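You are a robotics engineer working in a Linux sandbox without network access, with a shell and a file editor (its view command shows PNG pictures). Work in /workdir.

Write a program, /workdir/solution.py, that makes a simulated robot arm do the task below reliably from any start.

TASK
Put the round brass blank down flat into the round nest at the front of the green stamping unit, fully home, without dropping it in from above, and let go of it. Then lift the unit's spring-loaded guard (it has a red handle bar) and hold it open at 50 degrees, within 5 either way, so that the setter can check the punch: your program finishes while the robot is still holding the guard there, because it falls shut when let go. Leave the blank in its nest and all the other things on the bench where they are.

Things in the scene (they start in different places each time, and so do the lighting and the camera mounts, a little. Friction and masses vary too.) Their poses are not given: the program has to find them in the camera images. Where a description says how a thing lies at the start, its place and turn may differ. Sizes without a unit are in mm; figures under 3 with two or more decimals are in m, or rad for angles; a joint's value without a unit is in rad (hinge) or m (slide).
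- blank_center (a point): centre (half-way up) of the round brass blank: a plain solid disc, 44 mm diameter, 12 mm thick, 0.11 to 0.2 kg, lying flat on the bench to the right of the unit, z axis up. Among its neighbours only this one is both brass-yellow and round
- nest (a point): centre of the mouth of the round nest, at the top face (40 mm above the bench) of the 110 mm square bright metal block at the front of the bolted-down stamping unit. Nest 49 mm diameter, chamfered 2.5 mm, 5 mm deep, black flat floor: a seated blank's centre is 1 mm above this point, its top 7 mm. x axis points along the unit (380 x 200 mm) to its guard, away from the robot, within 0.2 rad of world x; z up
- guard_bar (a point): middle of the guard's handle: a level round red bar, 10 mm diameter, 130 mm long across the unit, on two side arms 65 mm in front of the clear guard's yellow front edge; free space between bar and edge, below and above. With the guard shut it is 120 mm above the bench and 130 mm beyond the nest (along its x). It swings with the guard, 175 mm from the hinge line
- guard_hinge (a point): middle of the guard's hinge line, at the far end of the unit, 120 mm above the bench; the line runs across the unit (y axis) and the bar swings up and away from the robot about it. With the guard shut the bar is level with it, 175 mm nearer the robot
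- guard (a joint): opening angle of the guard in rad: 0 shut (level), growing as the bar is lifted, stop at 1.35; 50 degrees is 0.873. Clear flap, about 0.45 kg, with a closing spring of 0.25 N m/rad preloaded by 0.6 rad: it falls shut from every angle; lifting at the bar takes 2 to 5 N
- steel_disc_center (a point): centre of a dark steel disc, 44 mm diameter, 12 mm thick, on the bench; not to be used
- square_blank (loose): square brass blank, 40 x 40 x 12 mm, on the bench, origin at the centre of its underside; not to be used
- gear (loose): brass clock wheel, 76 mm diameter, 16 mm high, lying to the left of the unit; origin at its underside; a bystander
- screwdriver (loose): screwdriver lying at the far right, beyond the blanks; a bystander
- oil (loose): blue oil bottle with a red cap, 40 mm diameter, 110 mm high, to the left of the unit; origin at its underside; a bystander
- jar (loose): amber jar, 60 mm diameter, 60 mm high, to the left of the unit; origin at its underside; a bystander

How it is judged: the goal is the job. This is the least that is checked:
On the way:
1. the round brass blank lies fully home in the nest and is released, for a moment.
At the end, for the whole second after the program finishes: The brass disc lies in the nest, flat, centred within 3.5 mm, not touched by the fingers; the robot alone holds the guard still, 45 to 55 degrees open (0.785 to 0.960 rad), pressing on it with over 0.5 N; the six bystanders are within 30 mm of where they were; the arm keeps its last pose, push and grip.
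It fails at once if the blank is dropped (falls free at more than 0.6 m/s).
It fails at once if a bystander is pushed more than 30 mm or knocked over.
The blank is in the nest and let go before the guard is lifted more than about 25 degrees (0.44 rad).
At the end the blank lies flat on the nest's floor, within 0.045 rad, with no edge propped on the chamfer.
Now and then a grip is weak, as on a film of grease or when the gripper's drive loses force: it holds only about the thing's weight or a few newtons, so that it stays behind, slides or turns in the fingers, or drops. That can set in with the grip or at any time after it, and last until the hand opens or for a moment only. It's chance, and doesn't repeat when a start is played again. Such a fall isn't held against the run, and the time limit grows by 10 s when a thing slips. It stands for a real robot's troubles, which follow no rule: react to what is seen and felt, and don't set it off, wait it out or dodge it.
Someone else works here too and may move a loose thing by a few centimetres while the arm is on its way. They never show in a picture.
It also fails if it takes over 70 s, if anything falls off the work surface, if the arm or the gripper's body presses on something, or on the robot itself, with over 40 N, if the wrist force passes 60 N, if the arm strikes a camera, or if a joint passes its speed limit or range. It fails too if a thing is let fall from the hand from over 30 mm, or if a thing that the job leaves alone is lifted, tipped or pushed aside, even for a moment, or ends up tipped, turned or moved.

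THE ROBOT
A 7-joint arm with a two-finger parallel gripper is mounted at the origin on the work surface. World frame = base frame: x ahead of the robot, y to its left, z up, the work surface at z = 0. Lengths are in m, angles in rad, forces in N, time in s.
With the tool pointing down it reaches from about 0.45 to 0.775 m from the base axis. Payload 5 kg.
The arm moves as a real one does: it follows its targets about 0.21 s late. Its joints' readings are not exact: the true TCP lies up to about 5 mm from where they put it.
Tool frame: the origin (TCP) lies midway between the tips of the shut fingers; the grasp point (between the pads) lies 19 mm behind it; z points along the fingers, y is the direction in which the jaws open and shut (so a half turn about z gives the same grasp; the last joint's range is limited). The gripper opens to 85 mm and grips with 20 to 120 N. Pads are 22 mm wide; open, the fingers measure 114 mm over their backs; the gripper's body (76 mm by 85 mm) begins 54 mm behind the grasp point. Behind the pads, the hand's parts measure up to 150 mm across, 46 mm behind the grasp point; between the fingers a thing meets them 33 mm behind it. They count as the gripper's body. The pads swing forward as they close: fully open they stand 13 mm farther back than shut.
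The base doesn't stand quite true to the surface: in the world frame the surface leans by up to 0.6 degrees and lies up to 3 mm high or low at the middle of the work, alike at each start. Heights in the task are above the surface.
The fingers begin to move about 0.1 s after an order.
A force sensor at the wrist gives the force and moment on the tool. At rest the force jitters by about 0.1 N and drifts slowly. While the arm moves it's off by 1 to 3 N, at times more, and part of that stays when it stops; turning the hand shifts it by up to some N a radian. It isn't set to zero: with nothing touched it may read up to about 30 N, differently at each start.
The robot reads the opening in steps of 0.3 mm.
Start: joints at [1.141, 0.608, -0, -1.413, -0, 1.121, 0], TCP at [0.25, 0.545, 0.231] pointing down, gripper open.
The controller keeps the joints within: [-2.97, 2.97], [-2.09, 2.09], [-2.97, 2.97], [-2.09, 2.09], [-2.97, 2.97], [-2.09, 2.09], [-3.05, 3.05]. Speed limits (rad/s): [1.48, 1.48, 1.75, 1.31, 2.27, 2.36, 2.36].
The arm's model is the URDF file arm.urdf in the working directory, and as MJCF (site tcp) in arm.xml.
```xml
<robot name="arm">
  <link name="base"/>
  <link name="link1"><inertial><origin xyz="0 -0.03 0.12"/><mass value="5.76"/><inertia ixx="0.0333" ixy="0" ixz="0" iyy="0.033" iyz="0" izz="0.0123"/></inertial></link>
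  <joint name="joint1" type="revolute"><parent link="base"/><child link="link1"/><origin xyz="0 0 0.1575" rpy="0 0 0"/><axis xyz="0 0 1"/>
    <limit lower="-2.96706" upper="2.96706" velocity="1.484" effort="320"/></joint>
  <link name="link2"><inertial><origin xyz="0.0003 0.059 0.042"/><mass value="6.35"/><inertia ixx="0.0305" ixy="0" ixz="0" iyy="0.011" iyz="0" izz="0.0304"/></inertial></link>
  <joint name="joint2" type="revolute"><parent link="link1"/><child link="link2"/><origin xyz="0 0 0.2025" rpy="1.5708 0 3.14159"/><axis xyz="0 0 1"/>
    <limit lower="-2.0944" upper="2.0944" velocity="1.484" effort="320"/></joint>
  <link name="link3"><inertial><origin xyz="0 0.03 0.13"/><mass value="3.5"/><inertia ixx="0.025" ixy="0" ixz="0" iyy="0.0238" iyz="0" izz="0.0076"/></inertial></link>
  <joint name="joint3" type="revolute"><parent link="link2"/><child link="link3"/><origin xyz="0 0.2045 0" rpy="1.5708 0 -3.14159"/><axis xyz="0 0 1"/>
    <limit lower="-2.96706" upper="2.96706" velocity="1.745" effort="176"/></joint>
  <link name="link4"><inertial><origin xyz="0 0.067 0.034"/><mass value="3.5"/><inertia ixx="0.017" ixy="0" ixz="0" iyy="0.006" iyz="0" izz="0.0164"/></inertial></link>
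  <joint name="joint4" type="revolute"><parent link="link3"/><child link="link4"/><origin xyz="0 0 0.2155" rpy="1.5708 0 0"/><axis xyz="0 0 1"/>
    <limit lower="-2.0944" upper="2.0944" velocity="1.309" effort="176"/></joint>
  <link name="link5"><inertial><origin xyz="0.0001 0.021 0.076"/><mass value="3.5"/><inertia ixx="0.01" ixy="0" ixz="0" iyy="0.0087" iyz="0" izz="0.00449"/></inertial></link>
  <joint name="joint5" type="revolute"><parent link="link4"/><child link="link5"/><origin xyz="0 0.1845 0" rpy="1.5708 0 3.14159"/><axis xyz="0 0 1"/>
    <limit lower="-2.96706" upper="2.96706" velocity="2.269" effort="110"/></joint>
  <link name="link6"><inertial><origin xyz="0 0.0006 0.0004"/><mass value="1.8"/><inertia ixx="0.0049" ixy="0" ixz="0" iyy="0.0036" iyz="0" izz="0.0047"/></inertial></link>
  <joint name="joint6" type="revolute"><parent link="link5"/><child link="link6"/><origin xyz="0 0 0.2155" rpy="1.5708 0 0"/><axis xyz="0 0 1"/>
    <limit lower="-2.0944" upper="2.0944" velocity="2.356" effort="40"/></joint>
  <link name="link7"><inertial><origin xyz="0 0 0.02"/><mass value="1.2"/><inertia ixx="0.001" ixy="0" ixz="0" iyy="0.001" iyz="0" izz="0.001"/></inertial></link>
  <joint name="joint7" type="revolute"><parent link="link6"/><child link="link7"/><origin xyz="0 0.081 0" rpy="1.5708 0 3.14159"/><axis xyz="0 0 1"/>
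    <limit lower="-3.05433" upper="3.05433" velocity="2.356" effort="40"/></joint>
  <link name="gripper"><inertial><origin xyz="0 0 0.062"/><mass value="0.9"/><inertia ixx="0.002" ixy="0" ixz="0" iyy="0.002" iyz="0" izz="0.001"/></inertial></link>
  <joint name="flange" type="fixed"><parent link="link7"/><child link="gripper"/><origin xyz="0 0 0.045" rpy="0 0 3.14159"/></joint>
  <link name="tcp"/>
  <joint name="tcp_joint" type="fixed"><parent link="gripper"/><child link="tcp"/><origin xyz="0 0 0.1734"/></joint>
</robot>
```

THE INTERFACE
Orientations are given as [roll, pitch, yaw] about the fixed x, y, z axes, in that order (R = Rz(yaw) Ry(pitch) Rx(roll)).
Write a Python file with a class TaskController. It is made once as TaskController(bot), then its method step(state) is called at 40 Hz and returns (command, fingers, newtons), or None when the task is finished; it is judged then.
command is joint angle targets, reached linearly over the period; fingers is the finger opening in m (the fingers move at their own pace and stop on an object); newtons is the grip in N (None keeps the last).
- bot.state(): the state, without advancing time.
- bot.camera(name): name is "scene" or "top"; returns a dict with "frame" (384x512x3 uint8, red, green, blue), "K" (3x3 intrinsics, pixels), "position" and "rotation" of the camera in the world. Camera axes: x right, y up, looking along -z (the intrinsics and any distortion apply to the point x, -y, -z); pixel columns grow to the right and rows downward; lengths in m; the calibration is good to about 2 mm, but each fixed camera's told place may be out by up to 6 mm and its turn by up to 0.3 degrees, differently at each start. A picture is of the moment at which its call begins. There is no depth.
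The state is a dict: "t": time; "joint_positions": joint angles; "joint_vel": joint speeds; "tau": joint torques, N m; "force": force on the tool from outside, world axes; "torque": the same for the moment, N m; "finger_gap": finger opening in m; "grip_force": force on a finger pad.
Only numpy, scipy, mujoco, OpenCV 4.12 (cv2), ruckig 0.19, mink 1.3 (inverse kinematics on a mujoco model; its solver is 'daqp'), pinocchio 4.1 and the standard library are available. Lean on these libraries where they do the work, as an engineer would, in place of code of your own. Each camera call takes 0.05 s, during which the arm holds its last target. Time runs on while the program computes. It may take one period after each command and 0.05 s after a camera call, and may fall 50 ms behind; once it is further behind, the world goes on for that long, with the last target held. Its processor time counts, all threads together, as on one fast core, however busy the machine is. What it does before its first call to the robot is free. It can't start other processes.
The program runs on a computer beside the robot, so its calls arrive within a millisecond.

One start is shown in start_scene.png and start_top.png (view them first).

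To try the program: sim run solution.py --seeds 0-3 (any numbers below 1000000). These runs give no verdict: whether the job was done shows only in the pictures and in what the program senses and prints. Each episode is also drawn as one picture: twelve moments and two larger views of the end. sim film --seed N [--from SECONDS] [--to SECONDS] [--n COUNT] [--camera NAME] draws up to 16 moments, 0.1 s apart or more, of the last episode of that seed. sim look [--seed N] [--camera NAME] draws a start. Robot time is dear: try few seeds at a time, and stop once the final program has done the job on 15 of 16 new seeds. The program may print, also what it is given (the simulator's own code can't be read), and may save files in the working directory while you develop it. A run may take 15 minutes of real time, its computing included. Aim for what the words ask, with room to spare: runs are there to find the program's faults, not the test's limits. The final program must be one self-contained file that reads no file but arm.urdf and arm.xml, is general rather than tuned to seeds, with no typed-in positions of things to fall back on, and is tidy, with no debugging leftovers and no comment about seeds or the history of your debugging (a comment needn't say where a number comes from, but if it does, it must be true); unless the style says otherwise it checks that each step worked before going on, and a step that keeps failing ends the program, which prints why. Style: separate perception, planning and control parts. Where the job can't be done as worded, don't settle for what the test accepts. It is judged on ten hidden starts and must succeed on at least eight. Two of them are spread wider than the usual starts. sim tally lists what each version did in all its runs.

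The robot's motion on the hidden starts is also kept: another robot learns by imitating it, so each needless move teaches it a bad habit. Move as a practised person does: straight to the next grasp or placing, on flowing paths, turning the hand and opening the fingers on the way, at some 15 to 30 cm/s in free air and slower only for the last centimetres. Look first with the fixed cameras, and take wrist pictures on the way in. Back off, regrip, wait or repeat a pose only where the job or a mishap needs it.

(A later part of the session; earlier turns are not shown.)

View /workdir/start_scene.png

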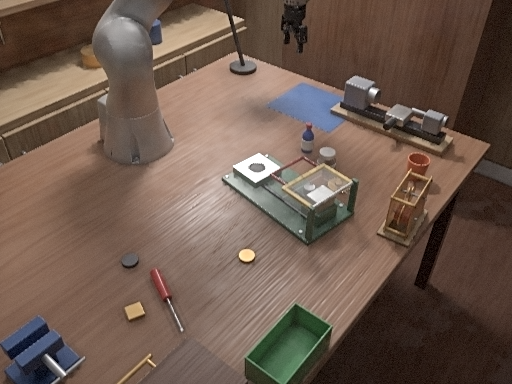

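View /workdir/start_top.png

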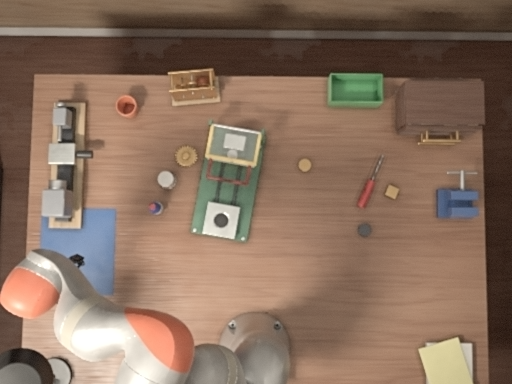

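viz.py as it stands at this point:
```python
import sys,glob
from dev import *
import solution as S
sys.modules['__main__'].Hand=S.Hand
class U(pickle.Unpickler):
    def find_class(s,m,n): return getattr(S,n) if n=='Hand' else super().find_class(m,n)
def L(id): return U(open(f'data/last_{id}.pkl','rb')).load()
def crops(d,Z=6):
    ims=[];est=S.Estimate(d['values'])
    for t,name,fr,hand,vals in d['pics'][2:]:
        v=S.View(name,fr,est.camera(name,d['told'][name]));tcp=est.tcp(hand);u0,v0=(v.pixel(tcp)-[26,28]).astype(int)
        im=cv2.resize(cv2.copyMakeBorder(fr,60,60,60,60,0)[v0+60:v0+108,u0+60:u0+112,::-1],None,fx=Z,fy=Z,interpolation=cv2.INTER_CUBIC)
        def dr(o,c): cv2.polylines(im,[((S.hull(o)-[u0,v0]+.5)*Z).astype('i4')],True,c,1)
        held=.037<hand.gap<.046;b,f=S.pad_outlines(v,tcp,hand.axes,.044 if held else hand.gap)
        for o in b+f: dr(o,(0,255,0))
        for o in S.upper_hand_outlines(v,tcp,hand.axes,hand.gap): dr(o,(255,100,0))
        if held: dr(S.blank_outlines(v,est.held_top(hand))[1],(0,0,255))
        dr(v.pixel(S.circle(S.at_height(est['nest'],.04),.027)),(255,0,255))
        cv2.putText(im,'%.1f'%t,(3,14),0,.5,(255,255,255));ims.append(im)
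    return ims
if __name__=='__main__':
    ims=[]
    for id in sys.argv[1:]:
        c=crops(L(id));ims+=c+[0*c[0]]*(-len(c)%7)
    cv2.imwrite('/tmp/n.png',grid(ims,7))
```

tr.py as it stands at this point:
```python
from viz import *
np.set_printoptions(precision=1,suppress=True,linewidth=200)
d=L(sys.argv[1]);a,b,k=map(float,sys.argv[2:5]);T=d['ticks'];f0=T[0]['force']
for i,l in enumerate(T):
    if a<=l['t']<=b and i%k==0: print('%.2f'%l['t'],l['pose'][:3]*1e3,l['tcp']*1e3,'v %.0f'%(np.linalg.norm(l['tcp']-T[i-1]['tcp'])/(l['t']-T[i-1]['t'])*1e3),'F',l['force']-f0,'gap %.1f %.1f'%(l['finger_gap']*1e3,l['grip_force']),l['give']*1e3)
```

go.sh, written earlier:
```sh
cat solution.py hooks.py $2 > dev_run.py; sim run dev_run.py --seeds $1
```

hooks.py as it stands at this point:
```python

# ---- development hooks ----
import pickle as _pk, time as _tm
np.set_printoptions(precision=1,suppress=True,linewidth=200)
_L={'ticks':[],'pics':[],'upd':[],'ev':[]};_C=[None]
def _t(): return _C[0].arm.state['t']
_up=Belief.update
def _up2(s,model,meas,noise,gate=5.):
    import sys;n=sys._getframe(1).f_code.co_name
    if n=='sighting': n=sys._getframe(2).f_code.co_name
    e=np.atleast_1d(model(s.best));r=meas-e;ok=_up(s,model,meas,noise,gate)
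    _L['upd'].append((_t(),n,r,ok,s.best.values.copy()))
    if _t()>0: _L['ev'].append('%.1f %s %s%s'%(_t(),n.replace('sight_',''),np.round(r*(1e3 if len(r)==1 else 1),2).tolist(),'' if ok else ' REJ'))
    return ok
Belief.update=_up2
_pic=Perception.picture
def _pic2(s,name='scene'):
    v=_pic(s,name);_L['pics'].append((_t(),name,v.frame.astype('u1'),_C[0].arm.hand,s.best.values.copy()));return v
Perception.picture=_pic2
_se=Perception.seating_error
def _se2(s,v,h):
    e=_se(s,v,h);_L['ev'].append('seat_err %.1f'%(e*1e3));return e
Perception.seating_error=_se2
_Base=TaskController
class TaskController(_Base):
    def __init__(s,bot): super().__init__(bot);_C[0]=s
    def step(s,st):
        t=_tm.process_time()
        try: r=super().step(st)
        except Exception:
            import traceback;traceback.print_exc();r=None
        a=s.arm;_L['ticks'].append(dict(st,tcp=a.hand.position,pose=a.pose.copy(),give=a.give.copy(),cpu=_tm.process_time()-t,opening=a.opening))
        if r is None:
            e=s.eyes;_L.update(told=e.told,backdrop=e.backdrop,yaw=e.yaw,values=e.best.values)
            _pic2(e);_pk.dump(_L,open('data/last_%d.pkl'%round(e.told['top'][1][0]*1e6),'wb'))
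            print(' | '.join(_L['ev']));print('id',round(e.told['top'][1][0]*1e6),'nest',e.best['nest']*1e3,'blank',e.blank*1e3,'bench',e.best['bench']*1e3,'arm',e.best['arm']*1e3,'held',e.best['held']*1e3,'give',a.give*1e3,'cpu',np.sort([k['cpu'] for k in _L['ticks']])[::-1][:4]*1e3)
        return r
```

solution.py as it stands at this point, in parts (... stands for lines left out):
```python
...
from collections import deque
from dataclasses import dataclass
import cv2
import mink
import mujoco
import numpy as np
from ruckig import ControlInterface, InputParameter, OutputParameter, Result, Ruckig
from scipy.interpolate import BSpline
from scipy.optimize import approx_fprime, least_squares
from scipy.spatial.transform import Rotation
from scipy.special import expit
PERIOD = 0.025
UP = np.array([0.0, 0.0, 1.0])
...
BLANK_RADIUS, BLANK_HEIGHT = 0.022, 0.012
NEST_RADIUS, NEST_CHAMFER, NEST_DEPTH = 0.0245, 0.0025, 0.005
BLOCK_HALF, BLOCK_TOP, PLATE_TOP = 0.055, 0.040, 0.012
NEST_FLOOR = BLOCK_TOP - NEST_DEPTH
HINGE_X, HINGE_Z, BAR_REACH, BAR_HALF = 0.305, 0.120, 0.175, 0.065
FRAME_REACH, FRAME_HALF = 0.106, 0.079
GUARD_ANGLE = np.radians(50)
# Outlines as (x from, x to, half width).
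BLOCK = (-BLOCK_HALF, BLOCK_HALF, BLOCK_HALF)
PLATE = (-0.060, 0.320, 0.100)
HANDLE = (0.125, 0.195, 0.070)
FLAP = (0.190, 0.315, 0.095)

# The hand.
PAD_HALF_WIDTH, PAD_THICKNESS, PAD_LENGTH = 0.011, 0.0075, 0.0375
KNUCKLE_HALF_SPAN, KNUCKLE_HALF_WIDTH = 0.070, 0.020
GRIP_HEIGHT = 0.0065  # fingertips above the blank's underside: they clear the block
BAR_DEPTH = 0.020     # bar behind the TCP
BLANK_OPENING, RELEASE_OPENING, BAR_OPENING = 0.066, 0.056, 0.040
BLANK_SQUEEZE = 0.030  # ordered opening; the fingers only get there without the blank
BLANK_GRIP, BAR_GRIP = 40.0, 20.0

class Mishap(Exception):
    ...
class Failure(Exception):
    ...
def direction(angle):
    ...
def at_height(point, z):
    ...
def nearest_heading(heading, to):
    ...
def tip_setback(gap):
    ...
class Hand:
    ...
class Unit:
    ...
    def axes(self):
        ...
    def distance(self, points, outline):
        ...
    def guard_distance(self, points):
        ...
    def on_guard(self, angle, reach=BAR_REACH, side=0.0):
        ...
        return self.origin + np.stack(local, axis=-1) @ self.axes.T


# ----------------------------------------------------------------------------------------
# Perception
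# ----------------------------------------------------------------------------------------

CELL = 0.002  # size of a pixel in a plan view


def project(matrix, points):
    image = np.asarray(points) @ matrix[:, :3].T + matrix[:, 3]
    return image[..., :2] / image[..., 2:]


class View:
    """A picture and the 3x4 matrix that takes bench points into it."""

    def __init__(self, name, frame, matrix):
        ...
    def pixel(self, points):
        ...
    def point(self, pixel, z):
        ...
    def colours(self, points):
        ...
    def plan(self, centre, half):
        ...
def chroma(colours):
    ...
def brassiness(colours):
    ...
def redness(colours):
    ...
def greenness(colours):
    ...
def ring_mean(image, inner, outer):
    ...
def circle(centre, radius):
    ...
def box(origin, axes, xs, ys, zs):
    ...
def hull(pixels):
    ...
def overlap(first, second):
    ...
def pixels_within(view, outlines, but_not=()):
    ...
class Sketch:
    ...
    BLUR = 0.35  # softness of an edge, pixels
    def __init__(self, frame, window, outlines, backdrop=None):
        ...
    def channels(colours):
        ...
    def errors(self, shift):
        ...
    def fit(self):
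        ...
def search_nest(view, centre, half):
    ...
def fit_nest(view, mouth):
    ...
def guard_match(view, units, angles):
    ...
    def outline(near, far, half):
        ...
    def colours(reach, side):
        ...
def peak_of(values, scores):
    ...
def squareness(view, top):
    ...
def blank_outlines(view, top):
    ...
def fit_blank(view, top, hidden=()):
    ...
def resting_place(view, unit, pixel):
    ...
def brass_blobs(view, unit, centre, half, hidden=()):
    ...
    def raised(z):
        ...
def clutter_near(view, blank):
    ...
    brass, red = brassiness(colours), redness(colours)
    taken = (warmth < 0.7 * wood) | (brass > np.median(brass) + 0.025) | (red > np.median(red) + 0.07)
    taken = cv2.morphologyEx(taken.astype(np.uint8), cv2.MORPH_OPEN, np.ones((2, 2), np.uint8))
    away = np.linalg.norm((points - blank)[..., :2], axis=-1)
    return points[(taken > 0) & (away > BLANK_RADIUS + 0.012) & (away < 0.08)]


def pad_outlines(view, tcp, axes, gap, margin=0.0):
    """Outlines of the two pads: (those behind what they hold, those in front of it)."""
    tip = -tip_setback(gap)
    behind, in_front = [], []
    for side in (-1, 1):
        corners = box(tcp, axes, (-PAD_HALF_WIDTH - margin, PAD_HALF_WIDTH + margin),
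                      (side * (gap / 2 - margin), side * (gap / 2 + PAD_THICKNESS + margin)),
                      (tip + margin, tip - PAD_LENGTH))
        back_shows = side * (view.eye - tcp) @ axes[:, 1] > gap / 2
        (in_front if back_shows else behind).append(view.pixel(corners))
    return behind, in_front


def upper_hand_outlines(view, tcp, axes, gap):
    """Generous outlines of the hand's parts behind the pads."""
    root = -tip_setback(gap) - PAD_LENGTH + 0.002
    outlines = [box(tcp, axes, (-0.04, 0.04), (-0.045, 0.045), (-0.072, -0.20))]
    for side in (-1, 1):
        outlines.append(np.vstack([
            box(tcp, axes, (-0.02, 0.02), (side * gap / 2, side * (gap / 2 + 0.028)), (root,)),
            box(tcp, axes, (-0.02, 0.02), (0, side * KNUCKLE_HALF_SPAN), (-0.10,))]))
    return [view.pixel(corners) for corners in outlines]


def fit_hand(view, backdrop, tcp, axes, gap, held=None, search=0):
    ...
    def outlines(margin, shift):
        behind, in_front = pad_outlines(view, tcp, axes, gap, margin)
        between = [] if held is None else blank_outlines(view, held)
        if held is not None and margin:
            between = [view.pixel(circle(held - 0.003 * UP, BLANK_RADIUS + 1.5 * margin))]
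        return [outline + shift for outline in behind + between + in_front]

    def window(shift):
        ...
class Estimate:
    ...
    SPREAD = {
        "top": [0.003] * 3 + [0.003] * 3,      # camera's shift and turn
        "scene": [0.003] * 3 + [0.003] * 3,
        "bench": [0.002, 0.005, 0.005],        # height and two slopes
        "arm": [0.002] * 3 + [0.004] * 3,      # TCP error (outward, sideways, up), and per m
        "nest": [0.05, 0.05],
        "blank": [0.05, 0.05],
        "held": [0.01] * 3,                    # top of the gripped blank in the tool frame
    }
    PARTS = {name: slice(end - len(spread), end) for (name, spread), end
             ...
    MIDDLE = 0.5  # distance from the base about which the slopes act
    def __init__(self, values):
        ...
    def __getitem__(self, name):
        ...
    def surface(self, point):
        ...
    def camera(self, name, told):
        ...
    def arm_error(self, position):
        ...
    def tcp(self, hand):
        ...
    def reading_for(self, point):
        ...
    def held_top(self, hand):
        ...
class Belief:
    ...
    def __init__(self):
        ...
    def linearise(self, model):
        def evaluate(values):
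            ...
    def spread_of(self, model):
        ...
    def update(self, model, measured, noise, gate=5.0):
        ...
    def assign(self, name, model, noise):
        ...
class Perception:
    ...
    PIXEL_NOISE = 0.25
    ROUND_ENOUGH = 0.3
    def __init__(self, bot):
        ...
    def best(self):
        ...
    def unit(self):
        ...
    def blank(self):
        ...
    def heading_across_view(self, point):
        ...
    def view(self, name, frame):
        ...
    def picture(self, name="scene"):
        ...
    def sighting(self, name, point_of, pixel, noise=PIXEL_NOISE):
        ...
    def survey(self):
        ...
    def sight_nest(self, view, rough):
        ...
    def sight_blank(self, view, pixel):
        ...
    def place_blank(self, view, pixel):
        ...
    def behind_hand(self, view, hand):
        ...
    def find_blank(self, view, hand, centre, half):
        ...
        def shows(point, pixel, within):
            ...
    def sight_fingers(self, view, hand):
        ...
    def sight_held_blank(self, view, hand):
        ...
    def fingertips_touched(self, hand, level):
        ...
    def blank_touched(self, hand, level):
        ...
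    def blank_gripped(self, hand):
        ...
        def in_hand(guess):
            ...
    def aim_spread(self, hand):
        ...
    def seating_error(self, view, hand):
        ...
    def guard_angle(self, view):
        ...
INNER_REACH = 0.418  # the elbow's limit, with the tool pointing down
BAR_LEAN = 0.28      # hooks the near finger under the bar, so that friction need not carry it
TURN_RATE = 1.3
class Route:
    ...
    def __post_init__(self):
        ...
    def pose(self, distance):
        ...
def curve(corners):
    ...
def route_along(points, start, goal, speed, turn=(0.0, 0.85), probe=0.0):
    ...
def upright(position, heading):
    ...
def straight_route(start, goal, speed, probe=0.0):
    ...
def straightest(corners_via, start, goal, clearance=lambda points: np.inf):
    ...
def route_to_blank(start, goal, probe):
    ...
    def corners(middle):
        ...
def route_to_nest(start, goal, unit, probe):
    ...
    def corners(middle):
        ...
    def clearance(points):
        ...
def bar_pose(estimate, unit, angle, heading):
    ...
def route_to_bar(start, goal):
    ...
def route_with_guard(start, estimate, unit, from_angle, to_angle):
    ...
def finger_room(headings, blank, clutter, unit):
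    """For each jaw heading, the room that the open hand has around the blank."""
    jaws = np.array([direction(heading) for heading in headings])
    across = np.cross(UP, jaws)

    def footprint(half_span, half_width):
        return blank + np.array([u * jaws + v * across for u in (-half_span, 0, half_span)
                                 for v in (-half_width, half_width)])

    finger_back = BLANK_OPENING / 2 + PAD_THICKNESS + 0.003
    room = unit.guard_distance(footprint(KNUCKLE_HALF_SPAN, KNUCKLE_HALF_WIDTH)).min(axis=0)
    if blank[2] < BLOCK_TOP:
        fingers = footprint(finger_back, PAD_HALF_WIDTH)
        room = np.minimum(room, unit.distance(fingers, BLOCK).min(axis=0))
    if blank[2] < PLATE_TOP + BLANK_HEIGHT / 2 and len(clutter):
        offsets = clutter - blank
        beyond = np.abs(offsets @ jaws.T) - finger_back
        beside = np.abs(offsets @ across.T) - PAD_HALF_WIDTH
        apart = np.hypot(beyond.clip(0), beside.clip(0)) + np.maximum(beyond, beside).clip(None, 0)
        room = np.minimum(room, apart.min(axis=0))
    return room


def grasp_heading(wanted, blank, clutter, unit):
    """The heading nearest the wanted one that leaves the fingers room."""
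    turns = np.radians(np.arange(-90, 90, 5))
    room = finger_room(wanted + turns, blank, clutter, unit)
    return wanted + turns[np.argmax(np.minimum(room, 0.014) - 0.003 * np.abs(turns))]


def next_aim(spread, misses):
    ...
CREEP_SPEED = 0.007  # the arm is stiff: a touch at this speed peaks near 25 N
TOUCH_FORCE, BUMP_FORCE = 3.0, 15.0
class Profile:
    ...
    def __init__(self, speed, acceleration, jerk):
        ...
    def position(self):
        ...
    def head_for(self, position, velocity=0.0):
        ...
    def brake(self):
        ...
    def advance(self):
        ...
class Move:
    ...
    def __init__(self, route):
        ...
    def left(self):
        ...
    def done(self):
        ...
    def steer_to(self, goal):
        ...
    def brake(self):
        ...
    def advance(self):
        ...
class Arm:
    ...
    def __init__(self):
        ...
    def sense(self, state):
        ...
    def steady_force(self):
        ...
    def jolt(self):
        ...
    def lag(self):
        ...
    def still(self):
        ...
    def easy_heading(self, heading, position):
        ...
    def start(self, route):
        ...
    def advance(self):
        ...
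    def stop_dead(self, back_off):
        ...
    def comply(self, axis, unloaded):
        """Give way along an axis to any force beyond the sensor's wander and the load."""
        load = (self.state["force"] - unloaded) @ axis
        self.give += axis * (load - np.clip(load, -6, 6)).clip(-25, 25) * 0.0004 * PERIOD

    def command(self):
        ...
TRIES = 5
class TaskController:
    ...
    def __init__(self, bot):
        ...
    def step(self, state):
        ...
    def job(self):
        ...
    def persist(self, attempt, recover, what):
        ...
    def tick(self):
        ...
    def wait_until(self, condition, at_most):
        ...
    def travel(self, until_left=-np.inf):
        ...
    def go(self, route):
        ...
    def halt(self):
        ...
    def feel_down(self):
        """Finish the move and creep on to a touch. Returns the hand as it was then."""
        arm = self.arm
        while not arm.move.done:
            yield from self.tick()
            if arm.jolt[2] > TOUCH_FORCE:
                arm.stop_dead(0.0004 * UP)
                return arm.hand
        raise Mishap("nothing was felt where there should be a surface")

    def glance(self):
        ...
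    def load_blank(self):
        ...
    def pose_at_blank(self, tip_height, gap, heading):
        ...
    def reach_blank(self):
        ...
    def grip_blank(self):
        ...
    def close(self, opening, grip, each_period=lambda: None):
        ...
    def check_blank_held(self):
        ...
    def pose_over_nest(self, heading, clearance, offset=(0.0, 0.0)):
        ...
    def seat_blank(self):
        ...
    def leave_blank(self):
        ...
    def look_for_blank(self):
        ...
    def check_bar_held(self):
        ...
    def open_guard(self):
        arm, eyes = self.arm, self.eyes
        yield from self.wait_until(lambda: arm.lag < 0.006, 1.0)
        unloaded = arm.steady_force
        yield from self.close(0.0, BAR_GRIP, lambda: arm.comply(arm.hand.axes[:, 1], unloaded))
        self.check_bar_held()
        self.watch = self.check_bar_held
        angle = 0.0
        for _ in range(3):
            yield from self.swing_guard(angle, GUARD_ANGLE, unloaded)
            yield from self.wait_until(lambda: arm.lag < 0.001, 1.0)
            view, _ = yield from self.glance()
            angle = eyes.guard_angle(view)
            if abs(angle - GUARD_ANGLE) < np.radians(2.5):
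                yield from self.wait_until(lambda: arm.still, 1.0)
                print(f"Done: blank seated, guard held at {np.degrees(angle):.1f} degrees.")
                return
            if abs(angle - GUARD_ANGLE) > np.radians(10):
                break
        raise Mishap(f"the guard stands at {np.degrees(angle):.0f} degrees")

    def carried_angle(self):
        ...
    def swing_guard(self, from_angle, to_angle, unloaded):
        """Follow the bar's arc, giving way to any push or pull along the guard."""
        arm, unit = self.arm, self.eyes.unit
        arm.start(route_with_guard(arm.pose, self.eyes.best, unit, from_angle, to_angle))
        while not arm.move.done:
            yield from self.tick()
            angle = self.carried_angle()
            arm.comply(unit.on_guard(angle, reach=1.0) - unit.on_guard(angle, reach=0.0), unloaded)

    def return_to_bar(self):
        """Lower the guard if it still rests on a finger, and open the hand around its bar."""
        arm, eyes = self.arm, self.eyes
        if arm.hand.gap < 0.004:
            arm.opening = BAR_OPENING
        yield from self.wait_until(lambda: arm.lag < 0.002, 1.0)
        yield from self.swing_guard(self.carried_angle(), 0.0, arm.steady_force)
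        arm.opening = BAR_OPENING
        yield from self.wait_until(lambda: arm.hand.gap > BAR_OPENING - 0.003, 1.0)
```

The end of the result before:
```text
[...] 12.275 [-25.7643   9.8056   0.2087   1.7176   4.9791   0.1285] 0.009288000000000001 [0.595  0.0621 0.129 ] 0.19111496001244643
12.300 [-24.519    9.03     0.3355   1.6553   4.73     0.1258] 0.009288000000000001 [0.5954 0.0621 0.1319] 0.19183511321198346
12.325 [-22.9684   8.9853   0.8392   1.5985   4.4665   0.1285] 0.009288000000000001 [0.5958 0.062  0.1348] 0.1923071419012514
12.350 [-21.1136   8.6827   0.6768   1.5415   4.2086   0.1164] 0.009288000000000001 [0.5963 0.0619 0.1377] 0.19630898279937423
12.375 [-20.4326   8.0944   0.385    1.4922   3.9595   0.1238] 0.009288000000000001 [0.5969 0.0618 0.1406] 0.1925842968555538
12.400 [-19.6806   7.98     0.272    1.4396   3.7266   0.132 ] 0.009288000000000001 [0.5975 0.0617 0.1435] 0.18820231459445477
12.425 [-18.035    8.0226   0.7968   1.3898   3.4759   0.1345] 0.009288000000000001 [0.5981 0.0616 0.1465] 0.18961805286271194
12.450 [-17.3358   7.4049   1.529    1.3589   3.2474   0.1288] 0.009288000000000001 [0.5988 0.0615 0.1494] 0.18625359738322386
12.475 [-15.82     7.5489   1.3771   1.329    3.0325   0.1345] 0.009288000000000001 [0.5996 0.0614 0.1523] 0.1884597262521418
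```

```bash
cd /workdir; cat > an7.py <<'E'
from viz import *
import mujoco,mink
from scipy.optimize import least_squares
np.set_printoptions(precision=2,suppress=True,linewidth=200)
log,pics=pickle.load(open('data/exp0.pkl','rb'))
m=mujoco.MjModel.from_xml_path('arm.xml');c=mink.Configuration(m)
class Bot:
    def camera(s,n): return pics[n=='scene'][3]
P=S.Perception(Bot());P.survey()
def hand(st):
    c.update(st['joint_positions']);T=c.get_transform_frame_to_world('tcp','site');return S.Hand(T.translation().copy(),T.rotation().as_matrix(),st['finger_gap'])
h=hand([l for l in log if l['t']>7.24][0]);P.fingertips_touched(h,0)
# physical truth: blank 2.5 mm towards the camera along the pads
tow=-S.direction(h and P.heading_across_view(P.blank)-np.pi/2)
P.belief.update(lambda g:(S.at_height(g['blank'],0)-g.tcp(h))@tow,.0025,.0002)
F=[]
for k in(3,4,5,6,7,8,23,24):
    n,tag,st,cam=pics[k];F.append((P.view(n,cam['frame']),hand(st)))
def outl(v,tcp,ax,gap,p,margin=0):
    w1,t1,a,w2,t2,b,g=np.array(p)*1e-3;tip=-S.tip_setback(gap);o=[]
    for s in sorted((-1,1),key=lambda s:s*(v.eye-tcp)@ax[:,1]):
        pad=S.box(tcp,ax,(-w1-margin,w1+margin),(s*(gap/2+g-margin),s*(gap/2+t1+margin)),(tip-a+margin,tip-.045))
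        back=S.box(tcp,ax,(-w2-margin,w2+margin),(s*(gap/2+t1-margin),s*(gap/2+t2+margin)),(tip-b+margin,tip-.045))
        o+=[pad,back] if s*(v.eye-tcp)@ax[:,1]>gap/2 else [back,pad]
    return [v.pixel(x) for x in o]
p0=[11,7,5,7,14,12,0]
W=[S.pixels_within(v,outl(v,P.best.tcp(h),h.axes,h.gap,p0,.009),S.upper_hand_outlines(v,P.best.tcp(h)+.004*S.UP,h.axes,h.gap)) for v,h in F]
def res(x): return np.concatenate([S.Sketch(v.frame,w,outl(v,P.best.tcp(h),h.axes,h.gap,x[:7]),P.backdrop).errors(np.array([x[7],0])) for (v,h),w in zip(F,W)])
r=least_squares(res,np.r_[p0,0]+1e-3,diff_step=None,x_scale=1,jac=lambda x:S.approx_fprime(x,res,.05));print(r.x,r.fun.std(),res(np.r_[p0,0]).std())
for (v,h),w in zip(F,W):
    sk=S.Sketch(v.frame,w,outl(v,P.best.tcp(h),h.axes,h.gap,r.x[:7]),P.backdrop);s=sk.fit();s2=least_squares(sk.errors,[0,0]).x;print(s,s2,sk.errors(s).std(),sk.errors(s2).std())
E
python an7.py
```

```text
[ 9.18  6.55  4.48  6.55 13.38  9.89 -0.52 -0.54] 6.777145498617398 8.572061473675035
[ 0.12 -0.03] [ 0.12 -0.03] 4.497626145191039 4.497626015147446
[-0.5   0.03] [-0.5   0.03] 5.178202099048815 5.178200305926294
[-0.75 -0.29] [-0.75 -0.29] 6.126504785116431 6.126495025960524
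[-0.93  0.11] [-0.93  0.11] 6.109625734939579 6.10962134115779
[-1.02  0.02] [-1.02  0.02] 4.5464748482905275 4.54647301751096
[-0.99  0.07] [-0.99  0.07] 4.556185236247311 4.556184901608493
[-0.25  0.  ] [-0.25  0.  ] 6.9451102515190435 6.945107346747678
[-0.03  0.04] [-0.03  0.04] 4.683672894617803 4.683663758227104
```

```bash
cd /workdir; python - <<'E'
s=open('solution.py').read()
a=s.index("def pad_outlines(");b=s.index("def upper_hand_outlines")
s=s[:a]+'''def finger_outlines(view, tcp, axes, gap, margin=0.0):
    """Outlines of the fingers' parts: (those behind what they hold, those in front of it)."""
    tip = -tip_setback(gap)
    behind, in_front = [], []
    for side in (-1, 1):
        parts = [view.pixel(box(tcp, axes, (-half - margin, half + margin),
                                (side * (gap / 2 + inner - margin),
                                 side * (gap / 2 + outer + margin)),
                                (tip - short + margin, tip - 0.045)))
                 for half, inner, outer, short in FINGER_LOOKS]
        if side * (view.eye - tcp) @ axes[:, 1] > gap / 2:
            in_front += parts
        else:
            behind += parts[::-1]
    return behind, in_front


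'''+s[b:]
s=s.replace("pad_outlines","finger_outlines")
s=s.replace("PAD_HALF_WIDTH, PAD_THICKNESS, PAD_LENGTH = 0.011, 0.0075, 0.0375\n","PAD_HALF_WIDTH, PAD_LENGTH, FINGER_THICKNESS = 0.011, 0.0375, 0.0145\n")
s=s.replace("CELL = 0.002  # size of a pixel in a plan view\n",'''CELL = 0.002  # size of a pixel in a plan view
# A pad and its backing as they show in pictures: half width, inner and outer face counted
# from the gripping face, and how far short of the fingertip they seem to end.
FINGER_LOOKS = ((0.0092, -0.0005, 0.0065, 0.0045), (0.0065, 0.0065, 0.0134, 0.0099))
''')
s=s.replace("root = -tip_setback(gap) - PAD_LENGTH + 0.002","root = -tip_setback(gap) - PAD_LENGTH - 0.002")
s=s.replace("finger_back = BLANK_OPENING / 2 + PAD_THICKNESS + 0.003","finger_back = BLANK_OPENING / 2 + FINGER_THICKNESS")
s=s.replace("np.minimum(room, 0.014)","np.minimum(room, 0.012)")
s=s.replace("np.clip(load, -6, 6)","np.clip(load, -5, 5)")
s=s.replace('''            yield from self.wait_until(lambda: arm.lag < 0.001, 1.0)
            view, _''','''            view, _''')
s=s.replace('''        while not arm.move.done:
            yield from self.tick()
            angle = self.carried_angle()
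''','''        while not arm.move.done or arm.lag > 0.002:
            yield from self.tick()
            if np.linalg.norm(arm.state["force"] - unloaded) > 50:
                raise Mishap("the guard does not swing freely")
            angle = self.carried_angle()
''')
s=s.replace('''        yield from self.wait_until(lambda: arm.lag < 0.002, 1.0)
        yield from self.swing_guard(self.carried''','''        yield from self.wait_until(lambda: arm.lag < 0.002, 1.0)
        yield from self.swing_guard(self.carried''')
open('solution.py','w').write(s)
h=open('hooks.py').read()
h=h.replace("            print(' | '.join","""            T=_L['ticks'];W=np.array([np.r_[k['force'],k['torque']] for k in T]);tt=np.array([k['t'] for k in T]);tc=[u[0] for u in _L['upd'] if u[1]=='blank_touched']
            if tc:
                tc=tc[-1];D=W[(tt>tc-.9)&(tt<tc-.05)].mean(0)-W[(tt>tc+.2)&(tt<tc+.45)].mean(0);_L['ev'].append('weight %.1f off %s'%(D[2],np.round(np.array([-D[4],D[3]])/D[2]*1e3,1)))
                g=np.array([k['finger_gap'] for k in T]);i=np.argmax((tt>tc)&(g<.036));F=np.linalg.norm(W[i:,:3]-W[i,:3],axis=1);_L['ev'].append('barF max %.0f end %.0f gap %.1f'%(F.max(),F[-1],g[-1]*1e3))
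            print(' | '.join""")
open('hooks.py','w').write(h)
E
sed -i 's/pad_outlines/finger_outlines/' viz.py; sh go.sh 0-3
```

```text
seed 0: ran (15.52 s, 0.22 s of it while the program computed)
  peaks (forces smoothed over 0.04 s; joint_speed as a share of its limit): {'wrist_N': 26.5, 'joint_speed': 0.58}
  printed:
    Done: blank seated, guard held at 50.0 degrees.
    3.7 fingers [-0.89, 0.71] | 4.0 fingers [-0.12, 0.19] | 5.1 fingertips_touched [-1.65] | 7.3 held_blank [0.3, -0.18] | 7.7 held_blank [0.23, -0.31] | 9.7 blank_touched [1.74] | seat_err 0.8 | weight -1.3 off [ 2.6 -3.1] | barF max 28 end 17 gap 8.9
    id 375495 nest [460.4  93. ] blank [ 527.6 -238.1   12. ] bench [ 0.6  0.5 -2.5] arm [ 1.1 -1.2 -0.4 -0.3 -0.8 -2.2] held [-0.5 -0.1 -7.6] give [-4.   0.8  2.3] cpu [292.5  17.   15.5  13.2]
seed 1: ran (12.29 s, 0.12 s of it while the program computed)
  peaks (forces smoothed over 0.04 s; joint_speed as a share of its limit): {'wrist_N': 25.51, 'joint_speed': 0.44}
  printed:
    9.6 s, loading the blank: the hand bumped into something.
    9.6 s, loading the blank: the hand bumped into something.
    9.7 s, loading the blank: the hand bumped into something.
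    9.7 s, loading the blank: the hand bumped into something.
    10.9 s, loading the blank: the fingers came down on something.
    Giving up: loading the blank failed 5 times.
    3.6 fingers [0.69, 0.87] | 3.9 fingers [-0.13, -0.07] | 4.9 fingertips_touched [-2.47] | 7.0 held_blank [-0.1, 0.13] | 7.4 held_blank [0.19, -0.14] | 9.4 blank_touched [1.97] | 10.3 blank [0.0, -0.0] | 10.9 fingers [0.17, 0.12] | 10.9 fingertips_touched [-37.27] REJ | weight -2.0 off [ 2.  -2.4] | barF max 30 end 3 gap 66.0
    id 374831 nest [418.8  42.3] blank [421.7  39.4  49.5] bench [-0.1  0.8 -2.5] arm [ 0.5 -0.6 -1.1 -0.9  0.3 -2.5] held [-0.   0.  -7.6] give [0. 0. 0.] cpu [260.7  34.9  13.8  13.4]
seed 2: ran (20.0 s, 0.1 s of it while the program computed)
  peaks (forces smoothed over 0.04 s; joint_speed as a share of its limit): {'wrist_N': 23.46, 'joint_speed': 0.59}; upsets: ['blank was moved 19 mm at 3.1 s']
  printed:
    6.0 s, loading the blank: the blank slipped out of the fingers.
    Done: blank seated, guard held at 48.0 degrees.
    3.4 blank [-0.0, -0.0] | 3.4 fingers [-0.15, 0.26] | 3.7 fingers [-0.25, -0.26] | 4.8 fingertips_touched [-1.33] | 8.0 fingers [0.12, 0.3] | 8.4 fingers [-0.06, -0.05] | 9.7 fingertips_touched [-0.02] | 11.8 held_blank [0.24, 0.08] | 12.3 held_blank [-0.03, 0.15] | 14.2 blank_touched [1.59] | seat_err 2.2 | weight -1.4 off [ 2.6 -1.1] | barF max 24 end 19 gap 9.3
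    id 372651 nest [447.  133.4] blank [ 555.3 -177.9   12. ] bench [ 0.5  1.2 -2.8] arm [-0.2 -0.8 -0.4 -1.  -0.  -0.8] held [ 0.3 -0.1 -7.6] give [-4.8  0.8  2.2] cpu [264.2  22.5  18.3  18.1]
seed 3: ran (26.85 s, 0.12 s of it while the program computed)
  peaks (forces smoothed over 0.04 s; joint_speed as a share of its limit): {'wrist_N': 29.66, 'joint_speed': 0.45}; upsets: ['blank was moved 25 mm at 3.0 s']
  printed:
    10.0 s, loading the blank: the hand bumped into something.
    10.0 s, loading the blank: the hand bumped into something.
    10.1 s, loading the blank: the hand bumped into something.
    10.1 s, loading the blank: the hand bumped into something.
    14.2 s: the blank met the rim; aiming again.
    15.6 s: the blank met the rim; aiming again.
    16.9 s: the blank met the rim; aiming again.
    18.3 s: the blank met the rim; aiming again.
    Done: blank seated, guard held at 50.1 degrees.
    3.1 blank [-0.0, -0.0] | 3.8 fingers [-1.48, 1.7] | 4.1 fingers [-0.19, 0.05] | 5.4 fingertips_touched [-0.4] | 7.4 held_blank [0.24, 0.17] | 7.8 held_blank [-0.14, 0.24] | 9.8 blank_touched [1.38] | 10.7 blank [0.0, 0.0] | 11.3 fingers [-0.13, 0.1] | 12.3 fingertips_touched [0.2] | 13.5 held_blank [0.34, -0.02] | 14.2 blank_touched [-2.42] REJ | 14.6 held_blank [-1.03, 0.52] | 15.9 held_blank [0.28, -0.08] | 17.3 held_blank [-0.17, -0.16] | 18.7 held_blank [-0.76, 0.11] | 20.4 blank_touched [-2.67] REJ | seat_err 1.2 | weight -1.4 off [-4.2  4.7] | barF max 29 end 13 gap 9.3
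    id 401600 nest [419.8  28.2] blank [422.6  22.6  49.5] bench [-0.  -0.2 -3.8] arm [-0.2 -1.2 -0.8 -0.   0.4 -0.6] held [ 0.5  0.2 -7.5] give [-3.6 -0.1  2.2] cpu [214.2  46.5  23.8  22.3]
seed 0 drawn, picture: /workdir/pics/film_33_0.png
seed 1 drawn, picture: /workdir/pics/film_33_1.png
seed 2 drawn, picture: /workdir/pics/film_33_2.png
seed 3 drawn, picture: /workdir/pics/film_33_3.png
4 run
```

```bash
cd /workdir; python tr.py 375495 11.8 16 3; echo; python tr.py 372651 5.2 8 3; python viz.py 372651
```

View /tmp/n.png

```text
11.87 [592.1  67.4 101.9] [590.4  67.7 106.2] v 45 F [-0.6 -3.6 -0.5] gap 39.9 0.0 [0. 0. 0.]
11.94 [592.1  67.4 101.9] [591.2  67.6 104.1] v 24 F [ 0.4 -3.3 -0.2] gap 39.9 0.0 [0. 0. 0.]
12.02 [592.1  67.4 101.9] [591.7  67.5 103. ] v 12 F [ 0.  -3.5 -0.5] gap 30.3 0.0 [0. 0. 0.]
12.09 [592.1  67.4 101.9] [591.9  67.5 102.4] v 6 F [ 0.2 -3.3 -0. ] gap 19.3 0.0 [0. 0. 0.]
12.17 [592.1  67.4 101.9] [592.8  67.4 102.5] v 37 F [ 15.5 -10.1   4.2] gap 8.9 25.2 [ 0.1 -0.   0. ]
12.24 [592.1  67.4 101.9] [592.9  67.3 102.5] v 1 F [ 9.3 -6.1  0.6] gap 8.9 25.4 [ 0.2 -0.   0.1]
12.32 [592.1  67.4 102.7] [593.   67.3 102.4] v 1 F [ 8.3 -5.8  1. ] gap 8.9 25.4 [ 0.3 -0.1  0.1]
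12.39 [592.2  67.4 106.2] [592.9  67.3 102.4] v 1 F [ 7.4 -5.4  0.6] gap 8.9 25.4 [ 0.4 -0.1  0.1]
12.47 [592.5  67.4 113. ] [592.9  67.3 103. ] v 12 F [ 7.7 -4.5 -2.9] gap 8.9 25.1 [ 0.5 -0.1  0.1]
12.54 [593.2  67.2 121.7] [592.9  67.3 105. ] v 36 F [ 7.6 -3.7 -4.5] gap 8.9 25.0 [ 0.6 -0.1  0.1]
12.62 [594.4  67.  130.6] [593.1  67.3 109.2] v 65 F [ 4.9 -2.5 -4.8] gap 8.9 24.9 [ 0.6 -0.1  0.1]
12.69 [596.1  66.6 139.4] [593.4  67.2 115.3] v 88 F [ 0.6 -1.2 -5.3] gap 8.9 24.9 [ 0.6 -0.1  0.1]
12.77 [598.2  66.2 148.1] [594.   67.1 122.6] v 102 F [-3.8  0.8 -4.3] gap 8.9 25.0 [ 0.6 -0.1  0.1]
12.84 [600.8  65.7 156.8] [595.   67.  130.6] v 109 F [-8.6  2.4 -2.8] gap 8.9 25.2 [ 0.5 -0.1  0.1]
12.92 [603.7  65.1 165.2] [596.4  66.8 138.9] v 113 F [-12.4   3.6  -2.3] gap 8.9 25.3 [ 0.3 -0.1  0.1]
12.99 [607.1  64.4 173.5] [598.2  66.4 147.2] v 115 F [-16.9   4.7  -0.2] gap 8.9 25.5 [ 0.  -0.   0.2]
13.07 [611.   63.7 181.6] [600.4  66.1 155.7] v 117 F [-19.7   7.    1.7] gap 8.9 25.7 [-0.4  0.1  0.3]
13.14 [615.2  62.8 189.6] [603.   65.6 164.1] v 118 F [-21.8   6.6   3.9] gap 8.9 25.9 [-0.9  0.2  0.5]
13.22 [619.8  61.9 197.2] [606.   65.1 172.4] v 119 F [-24.1   7.5   5.5] gap 8.9 26.0 [-1.5  0.3  0.7]
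13.29 [624.8  60.9 204.7] [609.5  64.4 180.7] v 120 F [-23.    7.9   5.9] gap 8.9 26.0 [-2.   0.4  1. ]
13.37 [630.1  59.9 211.8] [613.3  63.7 188.8] v 121 F [-21.9   8.1   6.5] gap 8.9 25.8 [-2.5  0.5  1.3]
13.44 [635.8  58.7 218.7] [617.6  63.  196.8] v 121 F [-19.6   8.5   7.6] gap 8.9 25.6 [-3.   0.6  1.6]
13.52 [641.9  57.5 225.2] [622.2  62.1 204.6] v 121 F [-17.3   8.7   7. ] gap 8.9 25.3 [-3.4  0.7  1.8]
13.59 [647.6  56.4 230.9] [627.3  61.2 212.1] v 121 F [-14.8   7.6   5.8] gap 8.9 25.0 [-3.7  0.7  2.1]
13.67 [651.6  55.6 234.5] [632.6  60.2 219.2] v 119 F [-13.8   7.7   6.3] gap 8.9 24.8 [-3.9  0.8  2.3]
13.74 [653.3  55.2 236. ] [637.9  59.2 225.7] v 107 F [-10.4   8.    5.8] gap 8.9 24.5 [-4.1  0.8  2.5]
13.82 [653.5  55.2 236.1] [642.4  58.4 230.8] v 83 F [-5.4  7.3  1.4] gap 8.9 23.8 [-4.2  0.8  2.6]
13.89 [653.5  55.2 236.1] [645.5  57.7 234.3] v 53 F [ 0.8  7.5 -5.1] gap 8.9 22.9 [-4.2  0.8  2.6]
13.97 [653.5  55.2 236.1] [647.4  57.4 236.2] v 29 F [ 5.3  7.4 -9.6] gap 8.9 22.2 [-4.2  0.8  2.5]
14.04 [653.5  55.2 236.1] [648.4  57.2 237.3] v 15 F [  6.7   7.9 -12.1] gap 8.9 22.0 [-4.   0.8  2.4]
14.17 [653.5  55.2 236.1] [649.   57.1 237.9] v 6 F [  6.3   8.  -11.5] gap 8.9 22.0 [-4.   0.8  2.3]

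5.22 [ 555.9 -177.2    6. ] [ 555.5 -176.8    1. ] v 36 F [-0.7 -0.2 -0.1] gap 66.0 0.0 [0. 0. 0.]
5.30 [ 555.9 -177.2    6. ] [ 555.7 -177.     3.2] v 26 F [-0.8 -0.  -0.1] gap 66.0 0.0 [0. 0. 0.]
5.38 [ 555.9 -177.2    6. ] [ 555.8 -177.1    4.5] v 15 F [-0.9  0.2  0.1] gap 66.0 0.0 [0. 0. 0.]
5.45 [ 555.9 -177.2    6. ] [ 555.9 -177.2    5.2] v 8 F [-0.7 -0.3  0. ] gap 56.4 0.0 [0. 0. 0.]
5.53 [ 555.9 -177.2    6. ] [ 555.9 -177.2    5.6] v 4 F [-1.1 -0.2  0. ] gap 45.4 0.0 [0. 0. 0.]
5.60 [ 555.9 -177.2    6. ] [ 556.  -177.2    6. ] v 2 F [-2.   0.8  6.6] gap 41.6 39.5 [0. 0. 0.]
5.67 [ 555.9 -177.2    6.4] [ 556.  -177.2    6.1] v 0 F [-1.4  0.4  4.7] gap 41.6 39.8 [0. 0. 0.]
5.75 [ 555.9 -177.2    8.8] [ 556.  -177.2    6.1] v 0 F [-0.4 -0.1  1.1] gap 41.6 40.2 [0. 0. 0.]
5.83 [ 555.6 -176.8   14.5] [ 555.8 -177.2    6.4] v 7 F [-0.8 -0.2 -1.3] gap 43.0 10.8 [0. 0. 0.]
5.90 [ 554.7 -175.2   23.4] [ 555.8 -177.1    7.9] v 29 F [-0.4 -0.3 -1. ] gap 43.7 3.7 [0. 0. 0.]
5.97 [ 552.3 -170.8   34.8] [ 555.6 -176.8   11.5] v 60 F [-0.8 -0.2 -1.2] gap 43.3 1.0 [0. 0. 0.]
6.05 [ 547.3 -162.    46.8] [ 554.9 -175.7   17.7] v 97 F [-1.1 -0.6 -0.2] gap 32.3 0.0 [0. 0. 0.]
6.12 [ 539.9 -149.    56.2] [ 553.4 -172.9   26.3] v 136 F [ 0.  -1.4 -0.3] gap 29.9 0.0 [0. 0. 0.]
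6.20 [ 531.8 -134.6   62.1] [ 550.3 -167.    36.3] v 171 F [ 0.5 -1.  -0.3] gap 29.9 0.0 [0. 0. 0.]
6.28 [ 524.4 -121.5   65.2] [ 545.4 -157.9   45.8] v 196 F [-0.2 -2.6  0.5] gap 29.9 0.0 [0. 0. 0.]
6.35 [ 518.5 -111.1   66.7] [ 539.1 -146.4   53.6] v 205 F [-0.7  1.2  0.9] gap 29.9 0.0 [0. 0. 0.]
6.42 [ 514.3 -103.6   67.3] [ 532.4 -134.2   59.2] v 194 F [-0.6 -0.2  0.4] gap 29.9 0.0 [0. 0. 0.]
6.50 [511.7 -98.9  67.6] [ 526.1 -123.    62.8] v 169 F [-0.9 -0.1  0.6] gap 29.9 0.0 [0. 0. 0.]
6.58 [510.8 -97.1  67.8] [ 520.7 -113.7   65. ] v 135 F [-0.6  0.4 -0.5] gap 29.9 0.0 [0. 0. 0.]
6.65 [510.7 -96.9  67.8] [ 516.6 -106.7   66.3] v 96 F [-1.4  0.2 -0.7] gap 29.9 0.0 [0. 0. 0.]
6.72 [510.7 -96.9  67.8] [ 513.9 -102.2   67. ] v 59 F [-0.6  1.1 -0.3] gap 29.9 0.0 [0. 0. 0.]
6.80 [510.7 -96.9  67.8] [512.3 -99.6  67.4] v 32 F [-0.1  0.4 -0.1] gap 32.3 0.0 [0. 0. 0.]
6.88 [510.7 -96.9  67.8] [511.6 -98.3  67.6] v 16 F [-0.6 -0.2  0.7] gap 43.3 0.0 [0. 0. 0.]
6.95 [510.7 -96.9  67.9] [511.1 -97.6  67.7] v 9 F [-0.6 -0.1 -0. ] gap 54.4 0.0 [0. 0. 0.]
7.03 [510.7 -96.9  69.4] [510.9 -97.3  67.7] v 4 F [-0.6  0.1  0.1] gap 65.0 0.0 [0. 0. 0.]
7.10 [510.7 -96.9  72.8] [510.7 -97.1  67.9] v 5 F [-0.8 -0.2 -0.2] gap 66.0 0.0 [0. 0. 0.]
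7.17 [510.7 -96.9  76.2] [510.7 -97.   68.9] v 17 F [-0.4 -0.1 -0.4] gap 66.0 0.0 [0. 0. 0.]
7.25 [510.7 -96.9  77.7] [510.6 -97.   70.8] v 30 F [-1.1 -0.3 -0.1] gap 66.0 0.0 [0. 0. 0.]
7.33 [510.7 -96.9  77.8] [510.7 -97.   73.3] v 32 F [-1.1 -0.2  0.1] gap 66.0 0.0 [0. 0. 0.]
7.45 [510.7 -96.9  77.8] [510.7 -97.   76.1] v 19 F [-0.7 -0.2  0.3] gap 66.0 0.0 [0. 0. 0.]
7.53 [511.1 -97.7  77.8] [510.7 -96.9  76.9] v 9 F [-0.5 -0.   0.3] gap 66.0 0.0 [0. 0. 0.]
7.60 [ 512.8 -100.7   77.8] [510.7 -97.1  77.3] v 5 F [-0.9  0.   0.1] gap 66.0 0.0 [0. 0. 0.]
7.67 [ 516.1 -106.7   77.8] [511.  -97.6  77.6] v 13 F [-0.9  0.1  0.1] gap 66.0 0.0 [0. 0. 0.]
7.75 [ 521.2 -115.6   77.8] [512.1 -99.4  77.7] v 38 F [-1.2  0.6 -0.6] gap 66.0 0.0 [0. 0. 0.]
7.83 [ 530.1 -131.5   77.8] [ 514.3 -103.3   77.7] v 72 F [-1.9  0.3  0.4] gap 66.0 0.0 [0. 0. 0.]
7.95 [ 539.9 -148.9   77.5] [ 521.5 -115.5   77.8] v 136 F [-1.5 -0.7  0. ] gap 66.0 0.0 [0. 0. 0.]
```

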